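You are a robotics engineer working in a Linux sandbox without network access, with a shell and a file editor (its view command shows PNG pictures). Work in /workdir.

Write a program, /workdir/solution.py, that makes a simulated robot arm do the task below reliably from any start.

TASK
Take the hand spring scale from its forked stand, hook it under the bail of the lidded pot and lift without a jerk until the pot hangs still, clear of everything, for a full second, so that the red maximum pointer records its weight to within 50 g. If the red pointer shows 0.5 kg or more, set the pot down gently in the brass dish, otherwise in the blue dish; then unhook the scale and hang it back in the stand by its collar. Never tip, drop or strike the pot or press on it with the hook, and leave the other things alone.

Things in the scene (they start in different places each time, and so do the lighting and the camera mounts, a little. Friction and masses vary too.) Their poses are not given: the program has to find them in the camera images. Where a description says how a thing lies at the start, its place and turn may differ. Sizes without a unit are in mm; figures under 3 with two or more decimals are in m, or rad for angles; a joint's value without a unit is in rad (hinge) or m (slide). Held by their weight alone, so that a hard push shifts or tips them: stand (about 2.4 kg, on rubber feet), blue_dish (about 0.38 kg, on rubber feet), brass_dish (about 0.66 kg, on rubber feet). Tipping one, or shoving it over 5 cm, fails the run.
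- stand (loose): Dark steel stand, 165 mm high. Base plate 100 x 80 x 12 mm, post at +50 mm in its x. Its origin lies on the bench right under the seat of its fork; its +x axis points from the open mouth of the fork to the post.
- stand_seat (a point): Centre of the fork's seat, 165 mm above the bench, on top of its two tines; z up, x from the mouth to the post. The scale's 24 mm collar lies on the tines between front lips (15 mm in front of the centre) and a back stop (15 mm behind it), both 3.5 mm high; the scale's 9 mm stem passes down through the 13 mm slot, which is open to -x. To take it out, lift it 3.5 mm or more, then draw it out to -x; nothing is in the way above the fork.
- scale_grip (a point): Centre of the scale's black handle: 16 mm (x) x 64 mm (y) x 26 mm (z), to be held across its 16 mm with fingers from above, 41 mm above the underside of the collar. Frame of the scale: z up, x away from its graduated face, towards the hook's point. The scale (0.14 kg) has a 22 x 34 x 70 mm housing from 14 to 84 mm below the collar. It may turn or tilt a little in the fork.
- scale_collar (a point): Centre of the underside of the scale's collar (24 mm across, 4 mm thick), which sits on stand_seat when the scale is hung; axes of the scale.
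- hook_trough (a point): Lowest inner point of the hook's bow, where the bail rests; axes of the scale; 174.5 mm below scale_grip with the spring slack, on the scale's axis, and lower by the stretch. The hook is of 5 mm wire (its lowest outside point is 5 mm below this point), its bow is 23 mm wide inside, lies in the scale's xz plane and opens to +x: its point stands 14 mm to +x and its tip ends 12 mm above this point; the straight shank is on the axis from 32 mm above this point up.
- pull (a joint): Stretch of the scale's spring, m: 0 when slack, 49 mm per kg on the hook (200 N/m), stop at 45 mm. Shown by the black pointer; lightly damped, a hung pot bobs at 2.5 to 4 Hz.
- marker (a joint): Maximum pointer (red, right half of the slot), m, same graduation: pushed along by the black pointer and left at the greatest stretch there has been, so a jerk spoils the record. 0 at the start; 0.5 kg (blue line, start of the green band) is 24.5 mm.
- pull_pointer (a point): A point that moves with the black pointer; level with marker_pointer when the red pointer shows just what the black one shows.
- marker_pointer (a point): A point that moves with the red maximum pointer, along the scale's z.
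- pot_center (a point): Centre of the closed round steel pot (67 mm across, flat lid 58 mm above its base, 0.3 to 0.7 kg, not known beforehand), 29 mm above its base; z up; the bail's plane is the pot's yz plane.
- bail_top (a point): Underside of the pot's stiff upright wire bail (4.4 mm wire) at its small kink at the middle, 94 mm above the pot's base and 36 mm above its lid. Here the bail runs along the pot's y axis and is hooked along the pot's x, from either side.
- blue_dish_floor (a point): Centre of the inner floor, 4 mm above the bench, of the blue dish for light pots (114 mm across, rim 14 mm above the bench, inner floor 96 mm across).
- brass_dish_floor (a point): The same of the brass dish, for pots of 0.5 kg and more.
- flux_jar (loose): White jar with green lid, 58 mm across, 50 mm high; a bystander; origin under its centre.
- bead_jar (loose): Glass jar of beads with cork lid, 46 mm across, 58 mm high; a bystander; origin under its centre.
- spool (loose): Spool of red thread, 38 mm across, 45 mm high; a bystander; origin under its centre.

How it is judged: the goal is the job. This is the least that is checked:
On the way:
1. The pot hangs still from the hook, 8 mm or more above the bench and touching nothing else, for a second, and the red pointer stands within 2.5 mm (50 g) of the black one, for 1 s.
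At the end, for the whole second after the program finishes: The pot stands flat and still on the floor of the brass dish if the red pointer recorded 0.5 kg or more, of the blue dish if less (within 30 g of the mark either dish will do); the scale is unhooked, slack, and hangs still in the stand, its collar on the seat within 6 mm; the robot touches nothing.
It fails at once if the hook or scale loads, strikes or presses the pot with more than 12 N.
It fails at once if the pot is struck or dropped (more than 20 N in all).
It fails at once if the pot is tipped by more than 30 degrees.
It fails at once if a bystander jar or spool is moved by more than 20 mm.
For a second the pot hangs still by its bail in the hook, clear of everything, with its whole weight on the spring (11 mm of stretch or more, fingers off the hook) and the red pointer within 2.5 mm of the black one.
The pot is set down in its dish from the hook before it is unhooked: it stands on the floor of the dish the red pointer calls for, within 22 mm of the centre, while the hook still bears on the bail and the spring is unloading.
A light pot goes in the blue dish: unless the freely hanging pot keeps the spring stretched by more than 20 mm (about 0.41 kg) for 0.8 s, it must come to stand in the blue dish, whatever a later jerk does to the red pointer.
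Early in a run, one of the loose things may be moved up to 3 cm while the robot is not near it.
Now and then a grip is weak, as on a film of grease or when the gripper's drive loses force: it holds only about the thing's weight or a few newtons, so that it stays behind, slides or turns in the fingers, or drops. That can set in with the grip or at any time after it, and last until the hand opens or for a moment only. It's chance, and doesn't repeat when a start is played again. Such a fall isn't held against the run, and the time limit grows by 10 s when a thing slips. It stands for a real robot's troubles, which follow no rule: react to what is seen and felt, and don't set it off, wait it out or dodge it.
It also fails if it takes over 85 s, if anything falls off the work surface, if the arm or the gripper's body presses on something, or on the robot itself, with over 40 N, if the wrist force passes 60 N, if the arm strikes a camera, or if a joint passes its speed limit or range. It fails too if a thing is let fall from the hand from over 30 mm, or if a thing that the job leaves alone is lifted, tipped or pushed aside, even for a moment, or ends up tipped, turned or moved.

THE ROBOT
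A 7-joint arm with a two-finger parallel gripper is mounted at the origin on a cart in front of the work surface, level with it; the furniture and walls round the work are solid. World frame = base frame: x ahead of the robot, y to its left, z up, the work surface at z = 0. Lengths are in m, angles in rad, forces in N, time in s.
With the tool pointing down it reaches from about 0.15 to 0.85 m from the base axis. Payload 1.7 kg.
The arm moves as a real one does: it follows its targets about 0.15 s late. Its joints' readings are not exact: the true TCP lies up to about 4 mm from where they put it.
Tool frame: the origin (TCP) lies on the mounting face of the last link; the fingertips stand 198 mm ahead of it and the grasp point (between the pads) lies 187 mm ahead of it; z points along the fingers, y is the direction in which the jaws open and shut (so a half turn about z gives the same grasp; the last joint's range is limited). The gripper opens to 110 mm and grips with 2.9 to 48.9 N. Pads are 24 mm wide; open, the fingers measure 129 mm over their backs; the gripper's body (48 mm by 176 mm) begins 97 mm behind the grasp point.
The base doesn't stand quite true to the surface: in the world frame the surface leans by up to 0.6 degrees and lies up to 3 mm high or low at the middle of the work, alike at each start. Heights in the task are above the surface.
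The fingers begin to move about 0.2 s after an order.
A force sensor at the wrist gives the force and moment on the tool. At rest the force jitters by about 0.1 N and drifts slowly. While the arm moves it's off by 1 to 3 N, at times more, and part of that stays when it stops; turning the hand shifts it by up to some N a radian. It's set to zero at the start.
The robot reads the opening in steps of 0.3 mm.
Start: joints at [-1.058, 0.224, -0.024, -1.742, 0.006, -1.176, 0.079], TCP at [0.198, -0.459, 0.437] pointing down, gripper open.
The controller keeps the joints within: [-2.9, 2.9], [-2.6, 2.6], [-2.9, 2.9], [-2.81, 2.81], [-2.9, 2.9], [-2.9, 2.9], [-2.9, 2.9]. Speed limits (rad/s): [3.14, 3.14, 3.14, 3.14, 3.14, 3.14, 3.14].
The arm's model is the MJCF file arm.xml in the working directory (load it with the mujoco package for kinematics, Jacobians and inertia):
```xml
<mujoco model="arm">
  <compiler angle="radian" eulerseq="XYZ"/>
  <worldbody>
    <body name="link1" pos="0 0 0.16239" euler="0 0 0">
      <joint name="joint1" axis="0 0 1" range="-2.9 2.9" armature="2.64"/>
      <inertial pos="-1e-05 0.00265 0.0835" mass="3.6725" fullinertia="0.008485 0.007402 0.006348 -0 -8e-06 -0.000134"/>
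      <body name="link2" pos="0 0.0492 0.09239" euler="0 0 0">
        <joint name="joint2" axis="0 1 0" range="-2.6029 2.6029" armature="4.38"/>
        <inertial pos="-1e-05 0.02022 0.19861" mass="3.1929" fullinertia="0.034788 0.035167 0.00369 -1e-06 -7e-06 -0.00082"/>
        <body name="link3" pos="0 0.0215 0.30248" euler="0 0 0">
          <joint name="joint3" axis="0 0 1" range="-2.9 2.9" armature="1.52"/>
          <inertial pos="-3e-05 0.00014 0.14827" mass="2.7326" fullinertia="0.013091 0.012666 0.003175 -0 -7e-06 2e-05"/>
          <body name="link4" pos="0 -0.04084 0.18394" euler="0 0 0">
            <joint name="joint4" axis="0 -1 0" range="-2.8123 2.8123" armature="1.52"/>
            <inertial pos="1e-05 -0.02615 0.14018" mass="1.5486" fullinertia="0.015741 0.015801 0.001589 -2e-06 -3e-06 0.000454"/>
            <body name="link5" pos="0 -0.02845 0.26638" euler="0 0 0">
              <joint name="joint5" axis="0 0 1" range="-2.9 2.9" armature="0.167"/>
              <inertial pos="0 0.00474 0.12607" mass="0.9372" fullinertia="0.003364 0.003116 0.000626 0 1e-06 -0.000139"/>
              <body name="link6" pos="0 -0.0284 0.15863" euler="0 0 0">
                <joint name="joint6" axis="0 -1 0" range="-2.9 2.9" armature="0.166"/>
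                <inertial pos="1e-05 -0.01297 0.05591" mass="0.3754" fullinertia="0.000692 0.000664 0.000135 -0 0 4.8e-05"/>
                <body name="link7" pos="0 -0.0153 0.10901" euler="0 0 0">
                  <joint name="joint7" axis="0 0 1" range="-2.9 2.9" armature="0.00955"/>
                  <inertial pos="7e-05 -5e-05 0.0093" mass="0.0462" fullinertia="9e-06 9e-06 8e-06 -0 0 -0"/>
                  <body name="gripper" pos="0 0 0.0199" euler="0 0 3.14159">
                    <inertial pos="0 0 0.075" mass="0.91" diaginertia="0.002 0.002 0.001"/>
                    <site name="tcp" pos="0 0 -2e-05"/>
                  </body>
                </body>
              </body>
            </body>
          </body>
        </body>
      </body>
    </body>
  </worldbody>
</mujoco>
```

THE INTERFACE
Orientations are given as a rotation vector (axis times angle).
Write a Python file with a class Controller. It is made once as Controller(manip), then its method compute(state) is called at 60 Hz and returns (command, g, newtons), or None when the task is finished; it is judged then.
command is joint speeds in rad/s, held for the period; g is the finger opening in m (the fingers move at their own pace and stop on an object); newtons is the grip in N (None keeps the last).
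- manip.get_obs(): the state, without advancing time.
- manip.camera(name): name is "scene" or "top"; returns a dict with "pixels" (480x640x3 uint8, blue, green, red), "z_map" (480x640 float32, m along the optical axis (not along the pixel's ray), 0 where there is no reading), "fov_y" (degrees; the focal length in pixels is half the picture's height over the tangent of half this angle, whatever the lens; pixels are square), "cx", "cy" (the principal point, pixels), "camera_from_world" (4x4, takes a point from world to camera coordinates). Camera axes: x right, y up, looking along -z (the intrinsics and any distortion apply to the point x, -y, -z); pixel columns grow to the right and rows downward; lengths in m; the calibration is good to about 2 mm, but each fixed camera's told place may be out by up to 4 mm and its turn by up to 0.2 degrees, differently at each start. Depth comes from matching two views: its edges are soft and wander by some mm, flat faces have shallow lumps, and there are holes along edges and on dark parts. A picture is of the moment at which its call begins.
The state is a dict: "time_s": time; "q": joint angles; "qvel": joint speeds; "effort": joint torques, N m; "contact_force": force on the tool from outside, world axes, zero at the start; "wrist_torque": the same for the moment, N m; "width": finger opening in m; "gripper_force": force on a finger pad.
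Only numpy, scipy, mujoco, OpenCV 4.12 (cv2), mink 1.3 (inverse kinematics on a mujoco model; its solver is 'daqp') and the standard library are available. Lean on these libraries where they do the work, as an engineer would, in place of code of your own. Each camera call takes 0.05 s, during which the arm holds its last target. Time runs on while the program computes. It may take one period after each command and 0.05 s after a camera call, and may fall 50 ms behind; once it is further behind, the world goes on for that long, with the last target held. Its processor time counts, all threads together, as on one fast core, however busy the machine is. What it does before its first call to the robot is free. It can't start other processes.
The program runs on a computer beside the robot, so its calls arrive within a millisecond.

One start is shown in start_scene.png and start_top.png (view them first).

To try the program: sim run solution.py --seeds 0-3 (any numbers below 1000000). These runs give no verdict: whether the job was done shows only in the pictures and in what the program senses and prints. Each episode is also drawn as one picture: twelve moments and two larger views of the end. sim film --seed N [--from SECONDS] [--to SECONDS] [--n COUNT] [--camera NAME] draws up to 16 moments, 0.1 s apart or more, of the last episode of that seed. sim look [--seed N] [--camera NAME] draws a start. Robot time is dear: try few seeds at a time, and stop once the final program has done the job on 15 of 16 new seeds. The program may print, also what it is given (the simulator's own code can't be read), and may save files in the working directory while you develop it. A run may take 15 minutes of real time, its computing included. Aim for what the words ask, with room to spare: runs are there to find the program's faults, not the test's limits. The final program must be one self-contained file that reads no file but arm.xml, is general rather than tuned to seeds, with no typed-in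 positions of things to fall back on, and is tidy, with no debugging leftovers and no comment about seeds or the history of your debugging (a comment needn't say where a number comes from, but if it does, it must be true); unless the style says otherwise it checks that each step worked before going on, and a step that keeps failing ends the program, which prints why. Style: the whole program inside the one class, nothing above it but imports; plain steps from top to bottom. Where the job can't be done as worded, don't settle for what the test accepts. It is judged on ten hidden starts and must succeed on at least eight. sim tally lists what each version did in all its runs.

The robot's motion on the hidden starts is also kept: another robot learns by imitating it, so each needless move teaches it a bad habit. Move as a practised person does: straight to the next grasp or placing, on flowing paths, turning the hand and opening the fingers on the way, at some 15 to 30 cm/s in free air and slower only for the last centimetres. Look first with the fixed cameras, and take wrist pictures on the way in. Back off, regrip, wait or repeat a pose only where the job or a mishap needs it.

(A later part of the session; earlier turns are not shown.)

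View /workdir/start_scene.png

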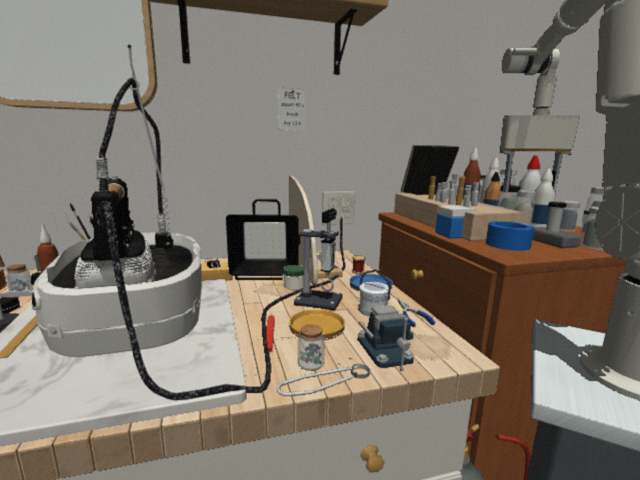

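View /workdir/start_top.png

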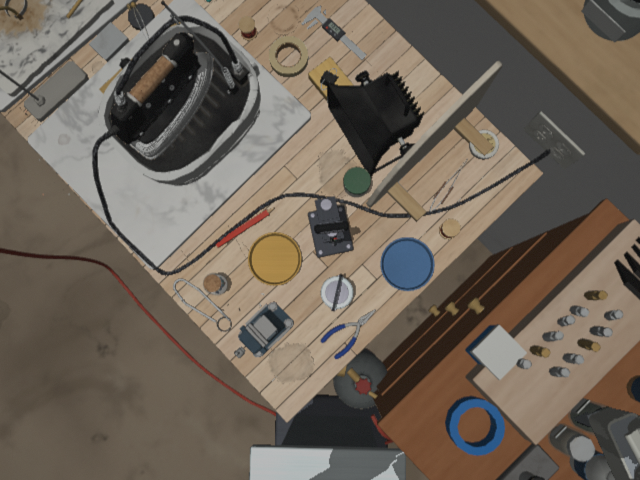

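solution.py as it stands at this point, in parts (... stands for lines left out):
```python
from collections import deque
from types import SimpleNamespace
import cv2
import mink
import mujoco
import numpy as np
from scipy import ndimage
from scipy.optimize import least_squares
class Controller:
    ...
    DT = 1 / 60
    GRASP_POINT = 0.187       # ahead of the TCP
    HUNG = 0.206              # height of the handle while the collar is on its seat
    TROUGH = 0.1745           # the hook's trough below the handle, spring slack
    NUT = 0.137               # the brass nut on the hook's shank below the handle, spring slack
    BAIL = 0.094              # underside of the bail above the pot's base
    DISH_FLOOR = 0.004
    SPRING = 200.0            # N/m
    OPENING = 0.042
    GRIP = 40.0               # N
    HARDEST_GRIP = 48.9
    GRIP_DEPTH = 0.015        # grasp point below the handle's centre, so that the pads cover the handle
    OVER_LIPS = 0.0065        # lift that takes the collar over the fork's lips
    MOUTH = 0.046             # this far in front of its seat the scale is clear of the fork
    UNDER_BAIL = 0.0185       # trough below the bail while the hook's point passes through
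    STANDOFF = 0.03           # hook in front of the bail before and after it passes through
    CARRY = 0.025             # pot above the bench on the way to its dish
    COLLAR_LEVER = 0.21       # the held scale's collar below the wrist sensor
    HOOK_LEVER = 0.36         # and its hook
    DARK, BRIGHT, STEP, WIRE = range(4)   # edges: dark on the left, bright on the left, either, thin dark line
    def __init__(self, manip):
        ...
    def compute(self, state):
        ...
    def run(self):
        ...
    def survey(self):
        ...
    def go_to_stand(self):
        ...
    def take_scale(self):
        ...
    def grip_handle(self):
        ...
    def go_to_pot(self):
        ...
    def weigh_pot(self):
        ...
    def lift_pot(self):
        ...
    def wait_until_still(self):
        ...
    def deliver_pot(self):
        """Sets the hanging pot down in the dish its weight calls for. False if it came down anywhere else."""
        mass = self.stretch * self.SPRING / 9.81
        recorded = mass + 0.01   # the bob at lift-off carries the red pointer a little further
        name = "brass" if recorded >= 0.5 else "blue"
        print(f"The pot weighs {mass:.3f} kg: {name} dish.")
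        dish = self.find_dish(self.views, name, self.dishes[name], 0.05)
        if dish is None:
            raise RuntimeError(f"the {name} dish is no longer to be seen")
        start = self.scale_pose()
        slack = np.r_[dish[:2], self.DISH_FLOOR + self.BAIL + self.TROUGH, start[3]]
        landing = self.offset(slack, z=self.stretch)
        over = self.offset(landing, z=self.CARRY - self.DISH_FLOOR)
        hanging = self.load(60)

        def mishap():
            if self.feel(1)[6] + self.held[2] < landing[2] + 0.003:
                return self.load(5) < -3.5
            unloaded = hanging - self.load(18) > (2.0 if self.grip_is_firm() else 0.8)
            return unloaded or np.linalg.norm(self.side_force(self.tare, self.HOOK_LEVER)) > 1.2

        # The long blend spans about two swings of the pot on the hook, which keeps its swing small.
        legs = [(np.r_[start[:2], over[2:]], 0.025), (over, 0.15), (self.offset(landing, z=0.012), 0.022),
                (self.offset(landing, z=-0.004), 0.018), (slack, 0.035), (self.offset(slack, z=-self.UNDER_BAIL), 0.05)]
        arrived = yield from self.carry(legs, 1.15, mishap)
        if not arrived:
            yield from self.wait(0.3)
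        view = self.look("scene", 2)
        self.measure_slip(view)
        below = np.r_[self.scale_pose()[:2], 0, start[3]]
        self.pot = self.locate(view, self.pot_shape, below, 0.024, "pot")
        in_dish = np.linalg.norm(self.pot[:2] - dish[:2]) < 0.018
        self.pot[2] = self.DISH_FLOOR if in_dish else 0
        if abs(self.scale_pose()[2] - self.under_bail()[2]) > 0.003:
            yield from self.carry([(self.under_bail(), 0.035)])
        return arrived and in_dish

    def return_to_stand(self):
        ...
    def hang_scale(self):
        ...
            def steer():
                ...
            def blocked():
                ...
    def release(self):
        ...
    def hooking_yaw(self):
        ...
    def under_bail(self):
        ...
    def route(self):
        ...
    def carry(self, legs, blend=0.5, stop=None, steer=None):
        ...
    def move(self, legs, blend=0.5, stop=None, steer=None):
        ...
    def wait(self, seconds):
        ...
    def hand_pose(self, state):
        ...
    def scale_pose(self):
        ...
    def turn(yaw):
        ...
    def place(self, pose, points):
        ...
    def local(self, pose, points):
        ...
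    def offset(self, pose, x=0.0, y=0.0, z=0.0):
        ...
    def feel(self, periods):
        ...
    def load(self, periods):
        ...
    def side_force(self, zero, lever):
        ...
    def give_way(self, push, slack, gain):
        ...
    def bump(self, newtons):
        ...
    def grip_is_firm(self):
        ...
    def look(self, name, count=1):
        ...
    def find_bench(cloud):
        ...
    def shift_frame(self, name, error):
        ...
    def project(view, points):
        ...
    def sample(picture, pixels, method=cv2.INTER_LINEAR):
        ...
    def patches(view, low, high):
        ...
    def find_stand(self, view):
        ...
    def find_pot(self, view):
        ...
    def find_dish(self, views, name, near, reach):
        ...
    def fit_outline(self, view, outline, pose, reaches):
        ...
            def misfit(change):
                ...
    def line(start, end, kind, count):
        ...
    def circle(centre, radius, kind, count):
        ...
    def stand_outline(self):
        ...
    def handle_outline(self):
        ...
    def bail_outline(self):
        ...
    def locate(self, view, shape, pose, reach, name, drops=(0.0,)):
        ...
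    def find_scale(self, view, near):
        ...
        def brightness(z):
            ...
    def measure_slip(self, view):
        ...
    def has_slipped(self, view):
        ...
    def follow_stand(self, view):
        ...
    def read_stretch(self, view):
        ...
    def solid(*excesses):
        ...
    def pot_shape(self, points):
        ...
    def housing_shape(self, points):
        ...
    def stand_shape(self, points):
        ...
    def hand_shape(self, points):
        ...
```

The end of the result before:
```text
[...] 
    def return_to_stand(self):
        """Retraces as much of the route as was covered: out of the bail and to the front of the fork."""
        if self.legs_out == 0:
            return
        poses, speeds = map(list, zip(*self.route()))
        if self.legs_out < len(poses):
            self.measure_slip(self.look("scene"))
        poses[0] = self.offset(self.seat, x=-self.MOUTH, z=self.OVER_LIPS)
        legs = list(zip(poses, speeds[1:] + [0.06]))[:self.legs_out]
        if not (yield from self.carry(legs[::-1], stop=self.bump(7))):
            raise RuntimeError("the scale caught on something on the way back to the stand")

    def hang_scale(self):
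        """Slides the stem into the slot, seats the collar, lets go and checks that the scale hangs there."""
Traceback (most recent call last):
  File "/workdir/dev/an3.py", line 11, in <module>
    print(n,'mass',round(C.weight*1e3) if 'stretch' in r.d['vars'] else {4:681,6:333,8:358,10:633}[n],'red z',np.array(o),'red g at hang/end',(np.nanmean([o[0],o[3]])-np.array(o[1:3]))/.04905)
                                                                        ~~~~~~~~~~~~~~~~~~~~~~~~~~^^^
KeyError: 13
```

```bash
cd /workdir; python3 - <<'E'
s=open('solution.py').read()
s=s.replace("        recorded = mass + 0.01   # the bob at lift-off carries the red pointer a little further\n","").replace("if recorded >= 0.5","if mass >= 0.5")
open('solution.py','w').write(s)
E
sim run solution.py --seeds 100-107
```

```text
seed 100: ran (31.03 s, 0.07 s of it while the program computed)
  peaks (forces smoothed over 0.04 s; joint_speed as a share of its limit): {'wrist_N': 8.32, 'joint_speed': 0.52}
  printed:
    The pot weighs 0.691 kg: brass dish.
    Done.
seed 101: ran (30.5 s, 0.08 s of it while the program computed)
  peaks (forces smoothed over 0.04 s; joint_speed as a share of its limit): {'wrist_N': 5.93, 'joint_speed': 0.58}
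  printed:
    The pot weighs 0.449 kg: blue dish.
    Done.
seed 102: ran (28.87 s, 0.07 s of it while the program computed)
  peaks (forces smoothed over 0.04 s; joint_speed as a share of its limit): {'wrist_N': 5.01, 'joint_speed': 0.24}
  printed:
    The pot weighs 0.356 kg: blue dish.
    Done.
seed 103: ran (28.08 s, 0.07 s of it while the program computed)
  peaks (forces smoothed over 0.04 s; joint_speed as a share of its limit): {'wrist_N': 4.66, 'joint_speed': 0.53}
  printed:
    The pot weighs 0.315 kg: blue dish.
    Done.
seed 104: ran (31.63 s, 0.07 s of it while the program computed)
  peaks (forces smoothed over 0.04 s; joint_speed as a share of its limit): {'wrist_N': 5.51, 'joint_speed': 0.39}
  printed:
    The grip is weak; gripping again.
    The pot weighs 0.404 kg: blue dish.
    Done.
seed 105: ran (30.89 s, 0.07 s of it while the program computed)
  peaks (forces smoothed over 0.04 s; joint_speed as a share of its limit): {'wrist_N': 6.87, 'joint_speed': 0.54}
  printed:
    The pot weighs 0.535 kg: brass dish.
    Done.
seed 106: ran (29.86 s, 0.06 s of it while the program computed)
  peaks (forces smoothed over 0.04 s; joint_speed as a share of its limit): {'wrist_N': 5.45, 'joint_speed': 0.53}
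  printed:
    The pot weighs 0.417 kg: blue dish.
    Done.
seed 107: ran (31.17 s, 0.05 s of it while the program computed)
  peaks (forces smoothed over 0.04 s; joint_speed as a share of its limit): {'wrist_N': 8.12, 'joint_speed': 0.53}
  printed:
    The pot weighs 0.657 kg: brass dish.
    Done.
seed 100 drawn, picture: /workdir/pics/film_42_100.png
seed 101 drawn, picture: /workdir/pics/film_42_101.png
seed 102 drawn, picture: /workdir/pics/film_42_102.png
seed 103 drawn, picture: /workdir/pics/film_42_103.png
seed 104 drawn, picture: /workdir/pics/film_42_104.png
seed 105 drawn, picture: /workdir/pics/film_42_105.png
seed 106 drawn, picture: /workdir/pics/film_42_106.png
seed 107 drawn, picture: /workdir/pics/film_42_107.png
8 run
```

```bash
cd /workdir; sim run solution.py --seeds 108-115; python3 - <<'E'
import cv2,glob,numpy as np
T=[]
for n in range(100,116):
    i=cv2.imread(glob.glob(f'pics/film_*_{n}.png')[0])
    t=np.hstack([cv2.resize(i[820:1000,190:420],(383,300),interpolation=2),cv2.resize(i[870:1020,820:990],(340,300),interpolation=2)]);cv2.putText(t,str(n),(5,25),0,.9,(0,0,255),2);T.append(t)
for k,f in((0,'A'),(8,'B')): cv2.imwrite(f'dev/{f}.png',cv2.resize(np.vstack([np.hstack(T[i:i+2]) for i in range(k,k+8,2)]),None,fx=1.3,fy=1.3))
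E
```

View /workdir/dev/A.png

View /workdir/dev/B.png

```text
seed 108: ran (33.58 s, 0.08 s of it while the program computed)
  peaks (forces smoothed over 0.04 s; joint_speed as a share of its limit): {'wrist_N': 16.2, 'joint_speed': 0.41}
  printed:
    The grip is weak; gripping again.
    The pot weighs 0.528 kg: brass dish.
    Done.
seed 109: ran (29.06 s, 0.07 s of it while the program computed)
  peaks (forces smoothed over 0.04 s; joint_speed as a share of its limit): {'wrist_N': 4.85, 'joint_speed': 0.55}
  printed:
    The pot weighs 0.338 kg: blue dish.
    Done.
seed 110: ran (38.92 s, 0.08 s of it while the program computed)
  peaks (forces smoothed over 0.04 s; joint_speed as a share of its limit): {'wrist_N': 7.8, 'joint_speed': 0.52}
  printed:
    The grip gave way or the pot missed its dish; the scale is back in the stand.
    The pot weighs 0.633 kg: brass dish.
    Done.
seed 111: ran (29.97 s, 0.07 s of it while the program computed)
  peaks (forces smoothed over 0.04 s; joint_speed as a share of its limit): {'wrist_N': 6.54, 'joint_speed': 0.22}
  printed:
    The pot weighs 0.511 kg: brass dish.
    Done.
seed 112: ran (29.39 s, 0.06 s of it while the program computed)
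  peaks (forces smoothed over 0.04 s; joint_speed as a share of its limit): {'wrist_N': 5.74, 'joint_speed': 0.33}
  printed:
    The pot weighs 0.427 kg: blue dish.
    Done.
seed 113: ran (28.72 s, 0.07 s of it while the program computed)
  peaks (forces smoothed over 0.04 s; joint_speed as a share of its limit): {'wrist_N': 5.16, 'joint_speed': 0.23}
  printed:
    The pot weighs 0.365 kg: blue dish.
    Done.
seed 114: ran (31.38 s, 0.07 s of it while the program computed)
  peaks (forces smoothed over 0.04 s; joint_speed as a share of its limit): {'wrist_N': 7.82, 'joint_speed': 0.36}
  printed:
    The pot weighs 0.633 kg: brass dish.
    Done.
seed 115: ran (36.15 s, 0.07 s of it while the program computed)
  peaks (forces smoothed over 0.04 s; joint_speed as a share of its limit): {'wrist_N': 6.07, 'joint_speed': 0.25}
  printed:
    The grip is weak; gripping again.
    The grip is weak; gripping again.
    The pot weighs 0.453 kg: blue dish.
    Done.
seed 108 drawn, picture: /workdir/pics/film_50_108.png
seed 109 drawn, picture: /workdir/pics/film_50_109.png
seed 110 drawn, picture: /workdir/pics/film_50_110.png
seed 111 drawn, picture: /workdir/pics/film_50_111.png
seed 112 drawn, picture: /workdir/pics/film_50_112.png
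seed 113 drawn, picture: /workdir/pics/film_50_113.png
seed 114 drawn, picture: /workdir/pics/film_50_114.png
seed 115 drawn, picture: /workdir/pics/film_50_115.png
8 run
```

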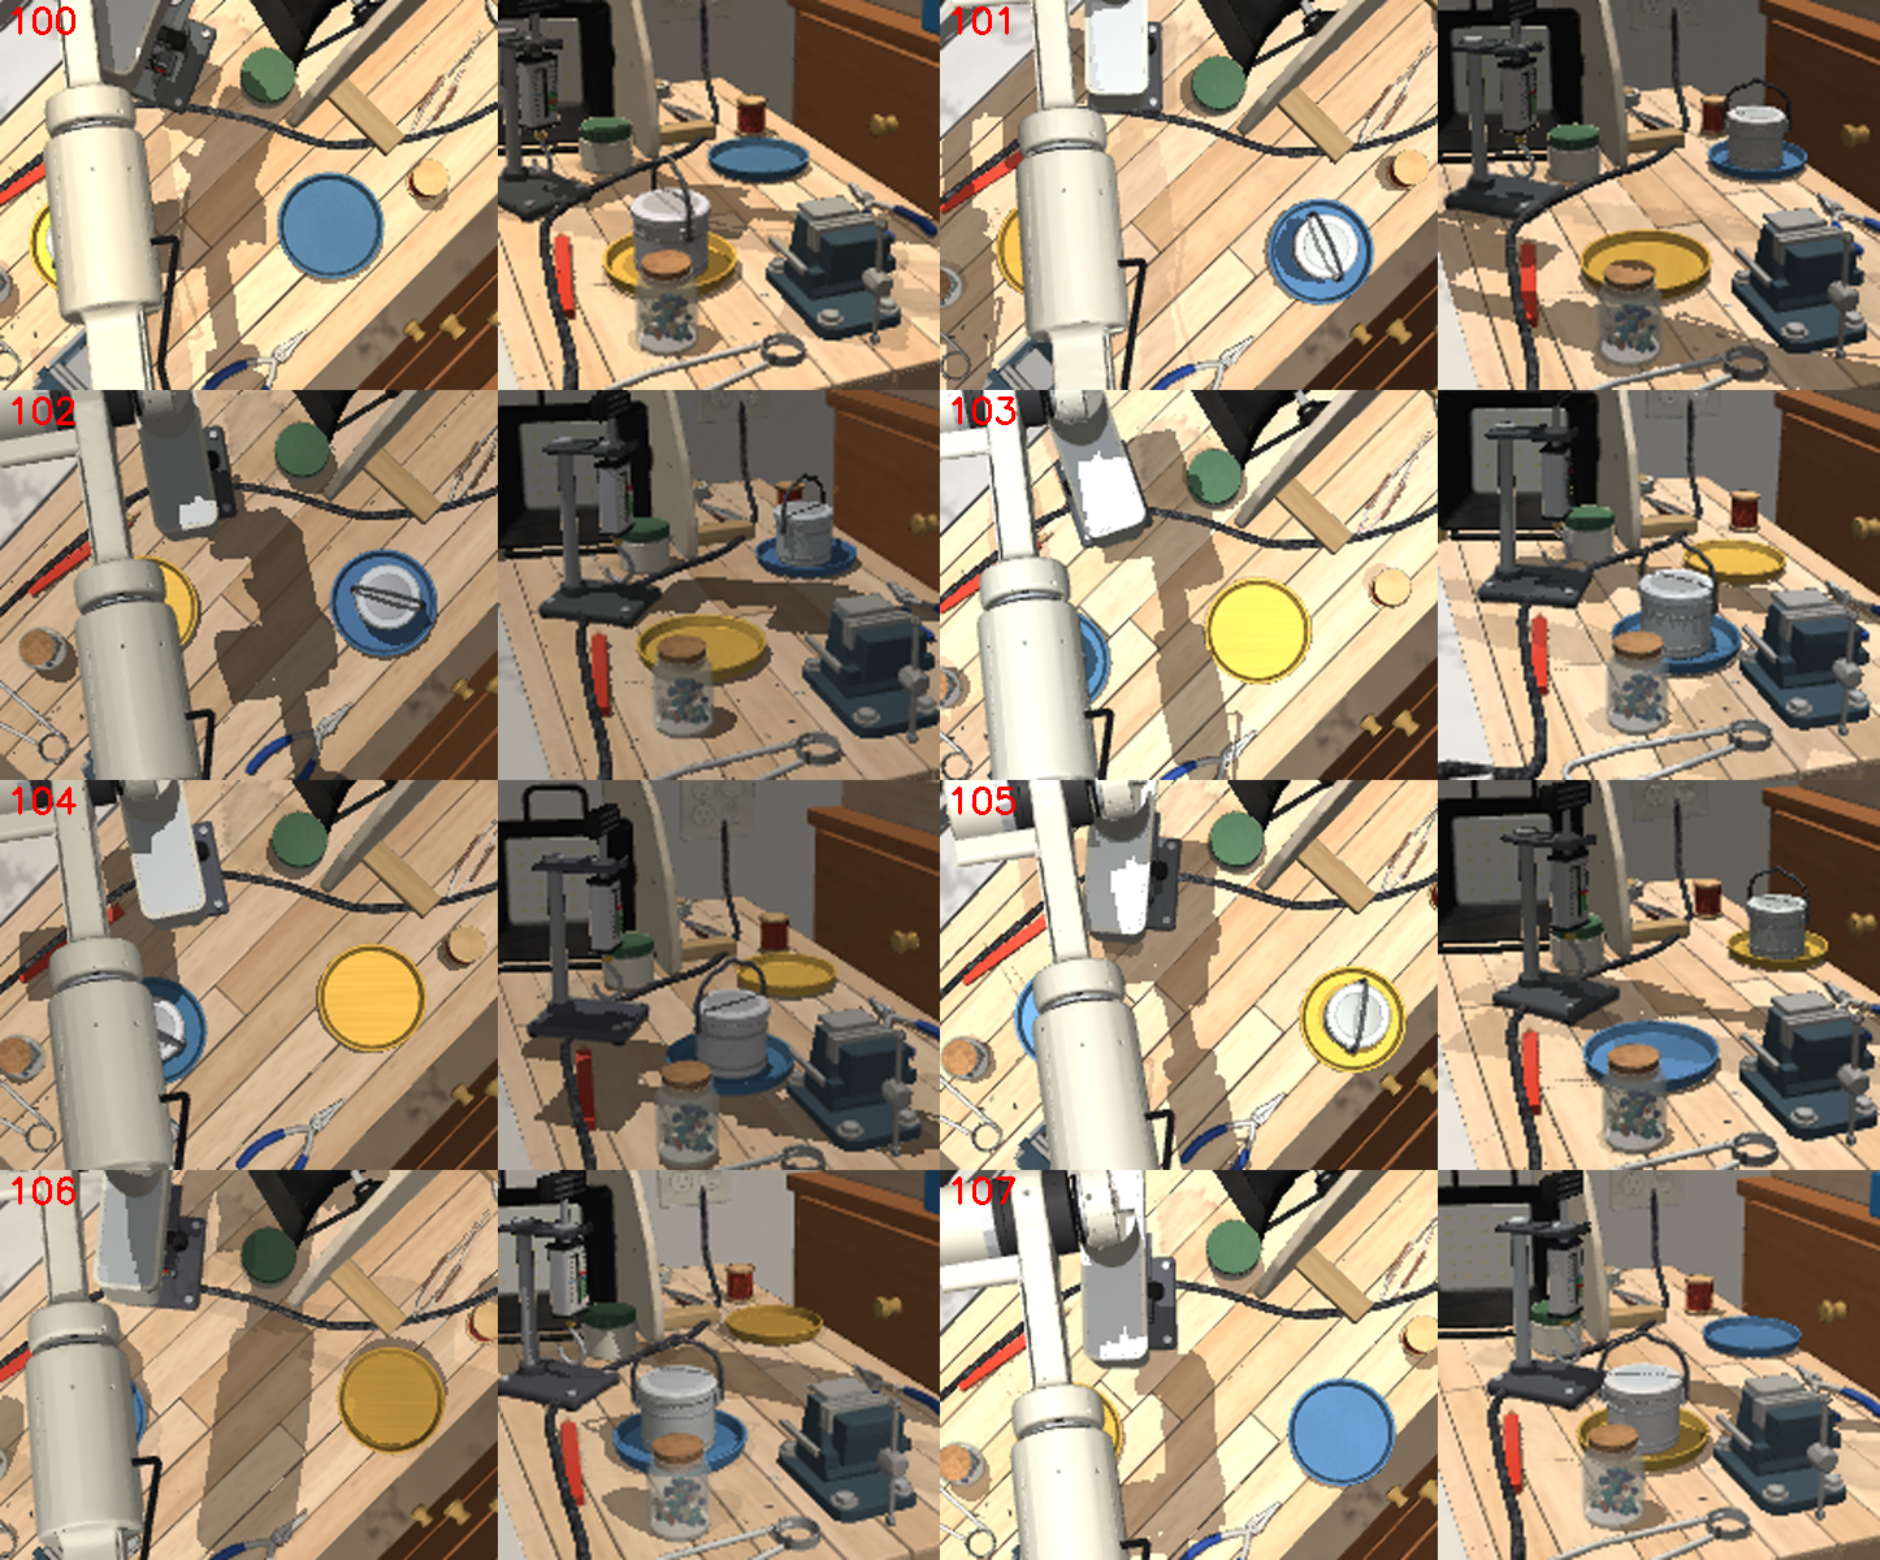

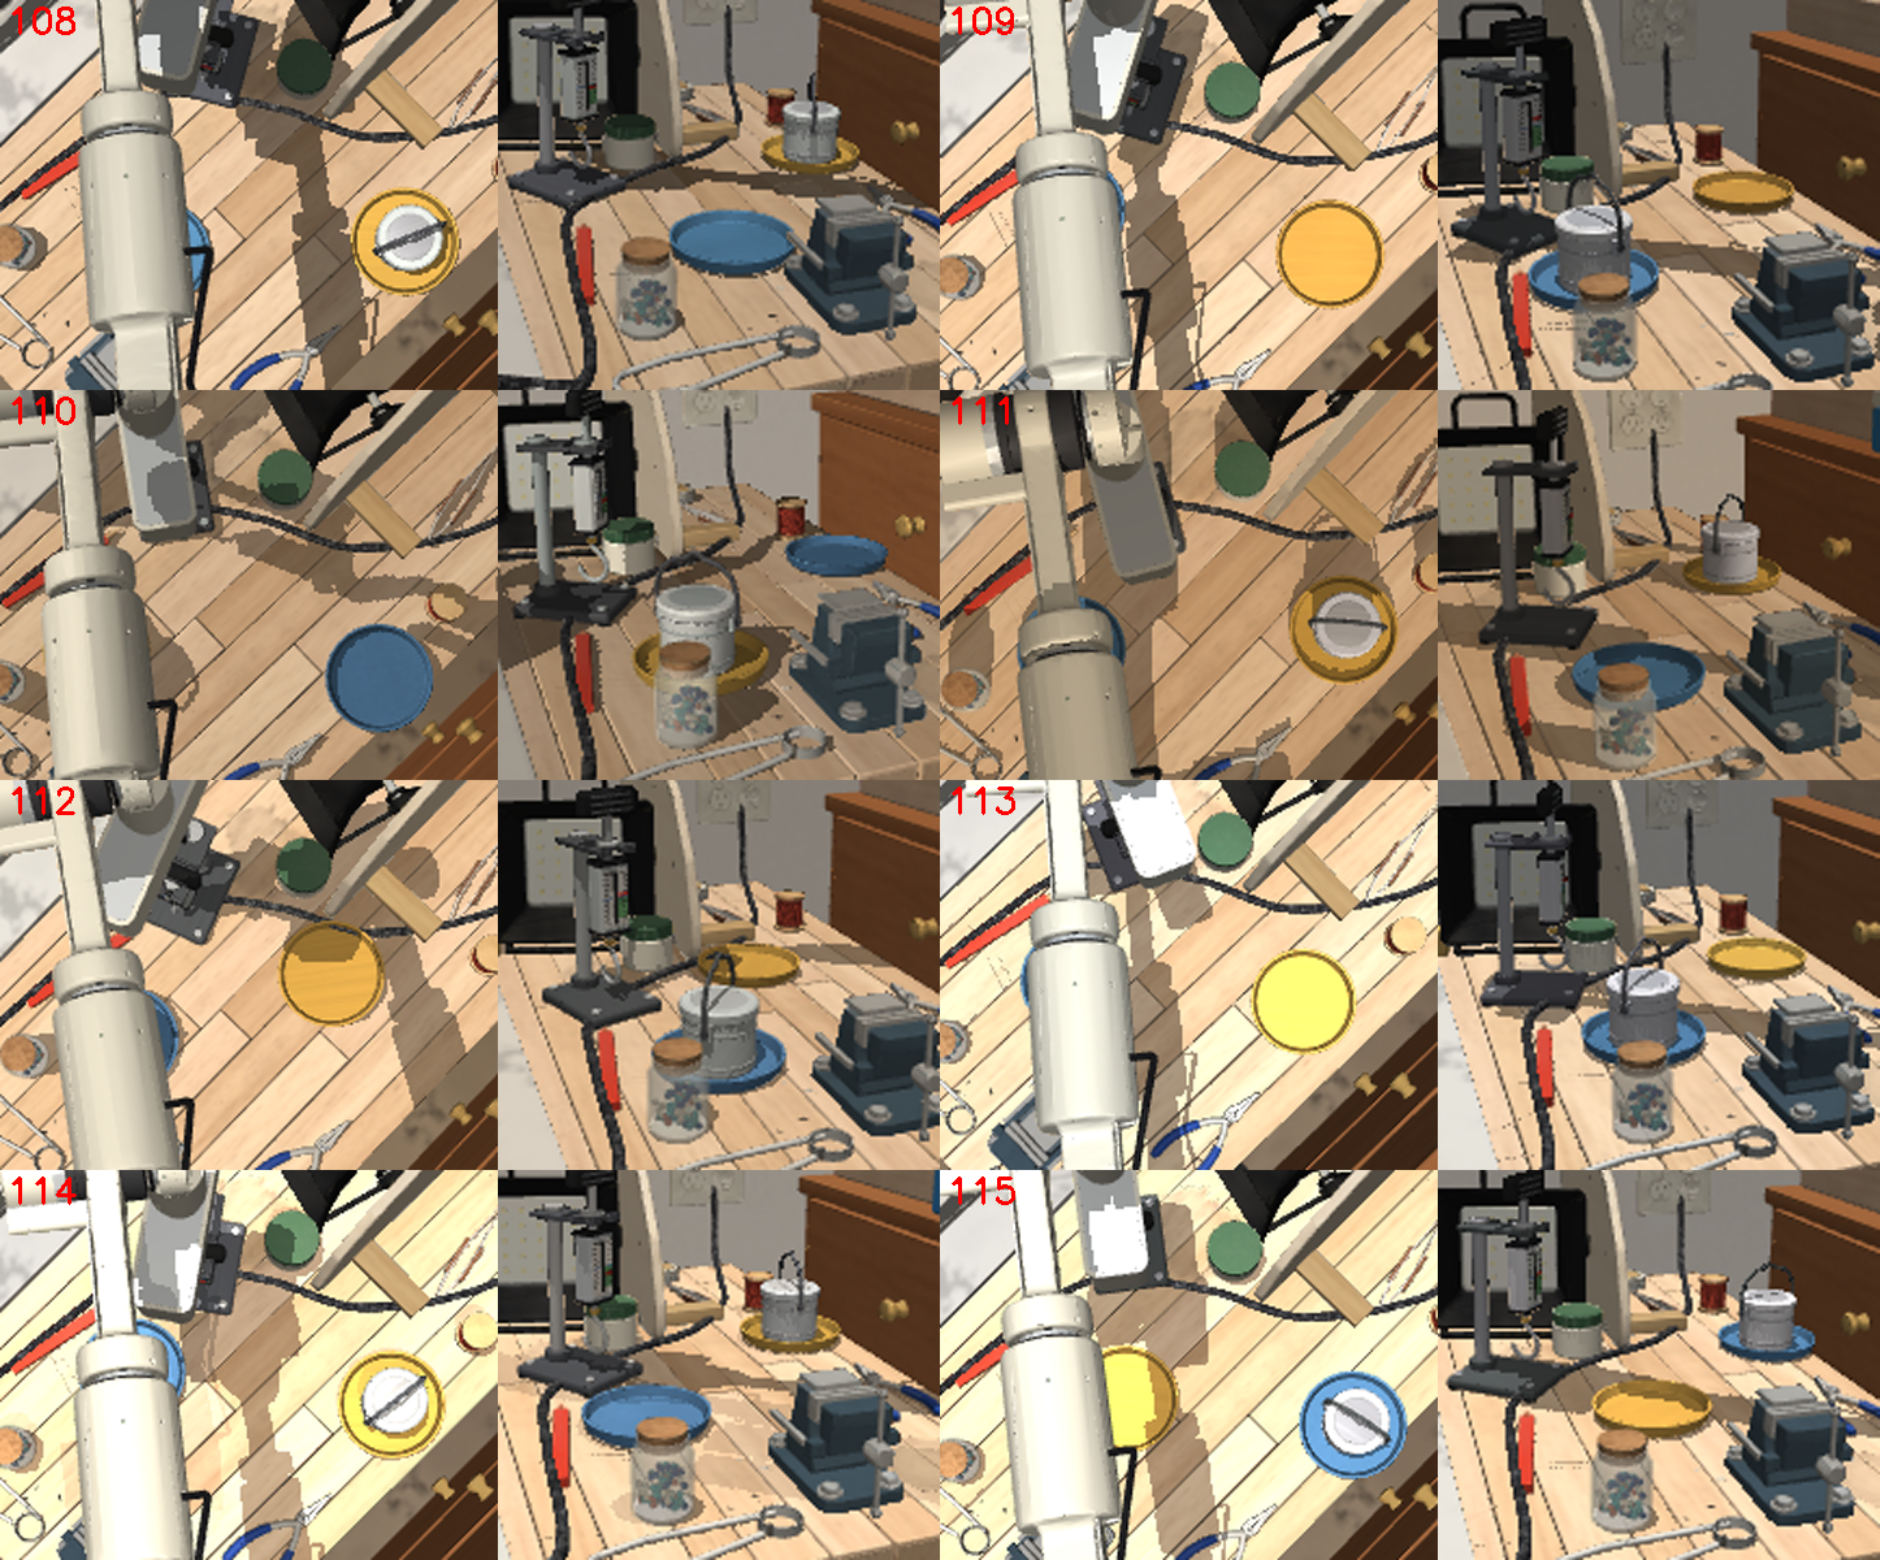

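```bash
cd /workdir; rm -rf trial.py data __pycache__; sim tally solution.py | tail -8; grep -n -i -E "seed|debug|pickle" solution.py; f=$(sim film --seed 110 --from 6 --to 17 --n 12 --camera scene | grep -o '/workdir.*png'); cp $f dev/A.png
```

View /workdir/dev/A.png

```text
version 3, exp.py: 1 runs, on seeds 3; peak wrist force 8 N, highest fall 0 mm, largest shift of a thing to be left alone 0 mm
version 4, trial.py: 9 runs, on seeds 3-11; peak wrist force 8 N, highest fall 0 mm, largest shift of a thing to be left alone 0 mm
version 5, trial.py: 8 runs, on seeds 11-18; peak wrist force 15 N, highest fall 0 mm, largest shift of a thing to be left alone 0 mm
version 6, trial.py: 1 runs, on seeds 12; peak wrist force 8 N, highest fall 0 mm, largest shift of a thing to be left alone 0 mm
version 7, trial.py: 1 runs, on seeds 0; peak wrist force 5 N, highest fall 0 mm, largest shift of a thing to be left alone 0 mm
version 8, trial.py: 1 runs, on seeds 14; peak wrist force 8 N, highest fall 47 mm, largest shift of a thing to be left alone 0 mm
version 9, trial.py: 1 runs, on seeds 1; peak wrist force 7 N, highest fall 0 mm, largest shift of a thing to be left alone 0 mm
version 10, solution.py as it stands: 16 runs, on seeds 100-115; peak wrist force 16 N, highest fall 0 mm, largest shift of a thing to be left alone 0 mm
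```

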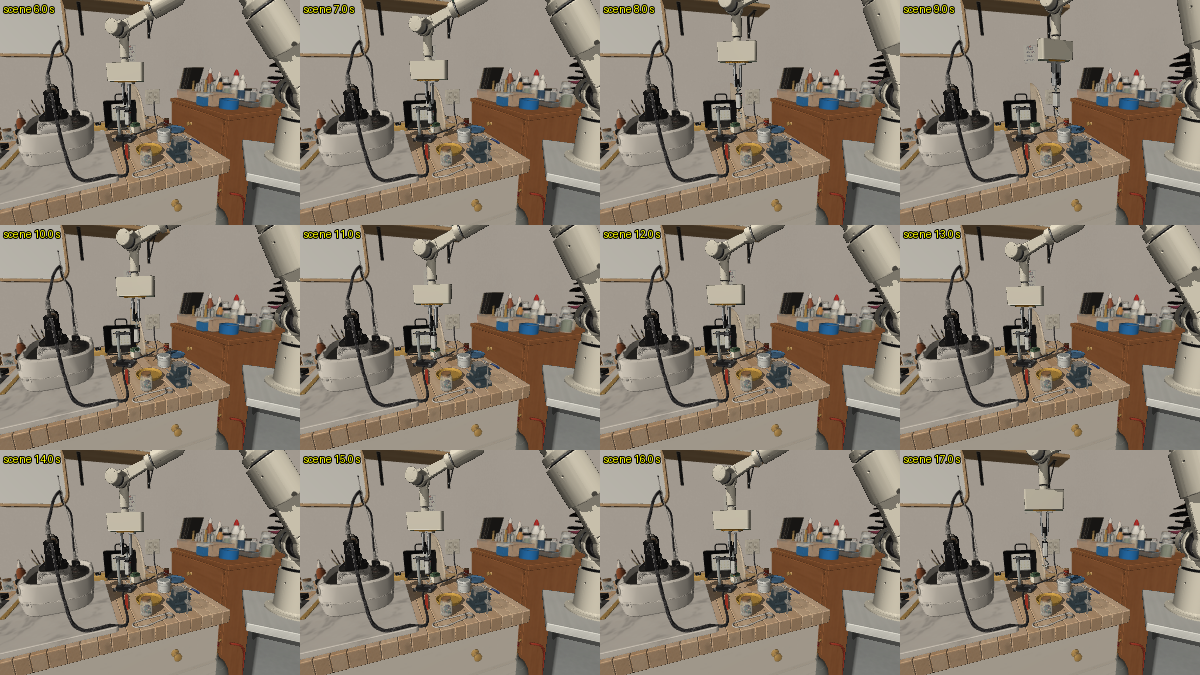

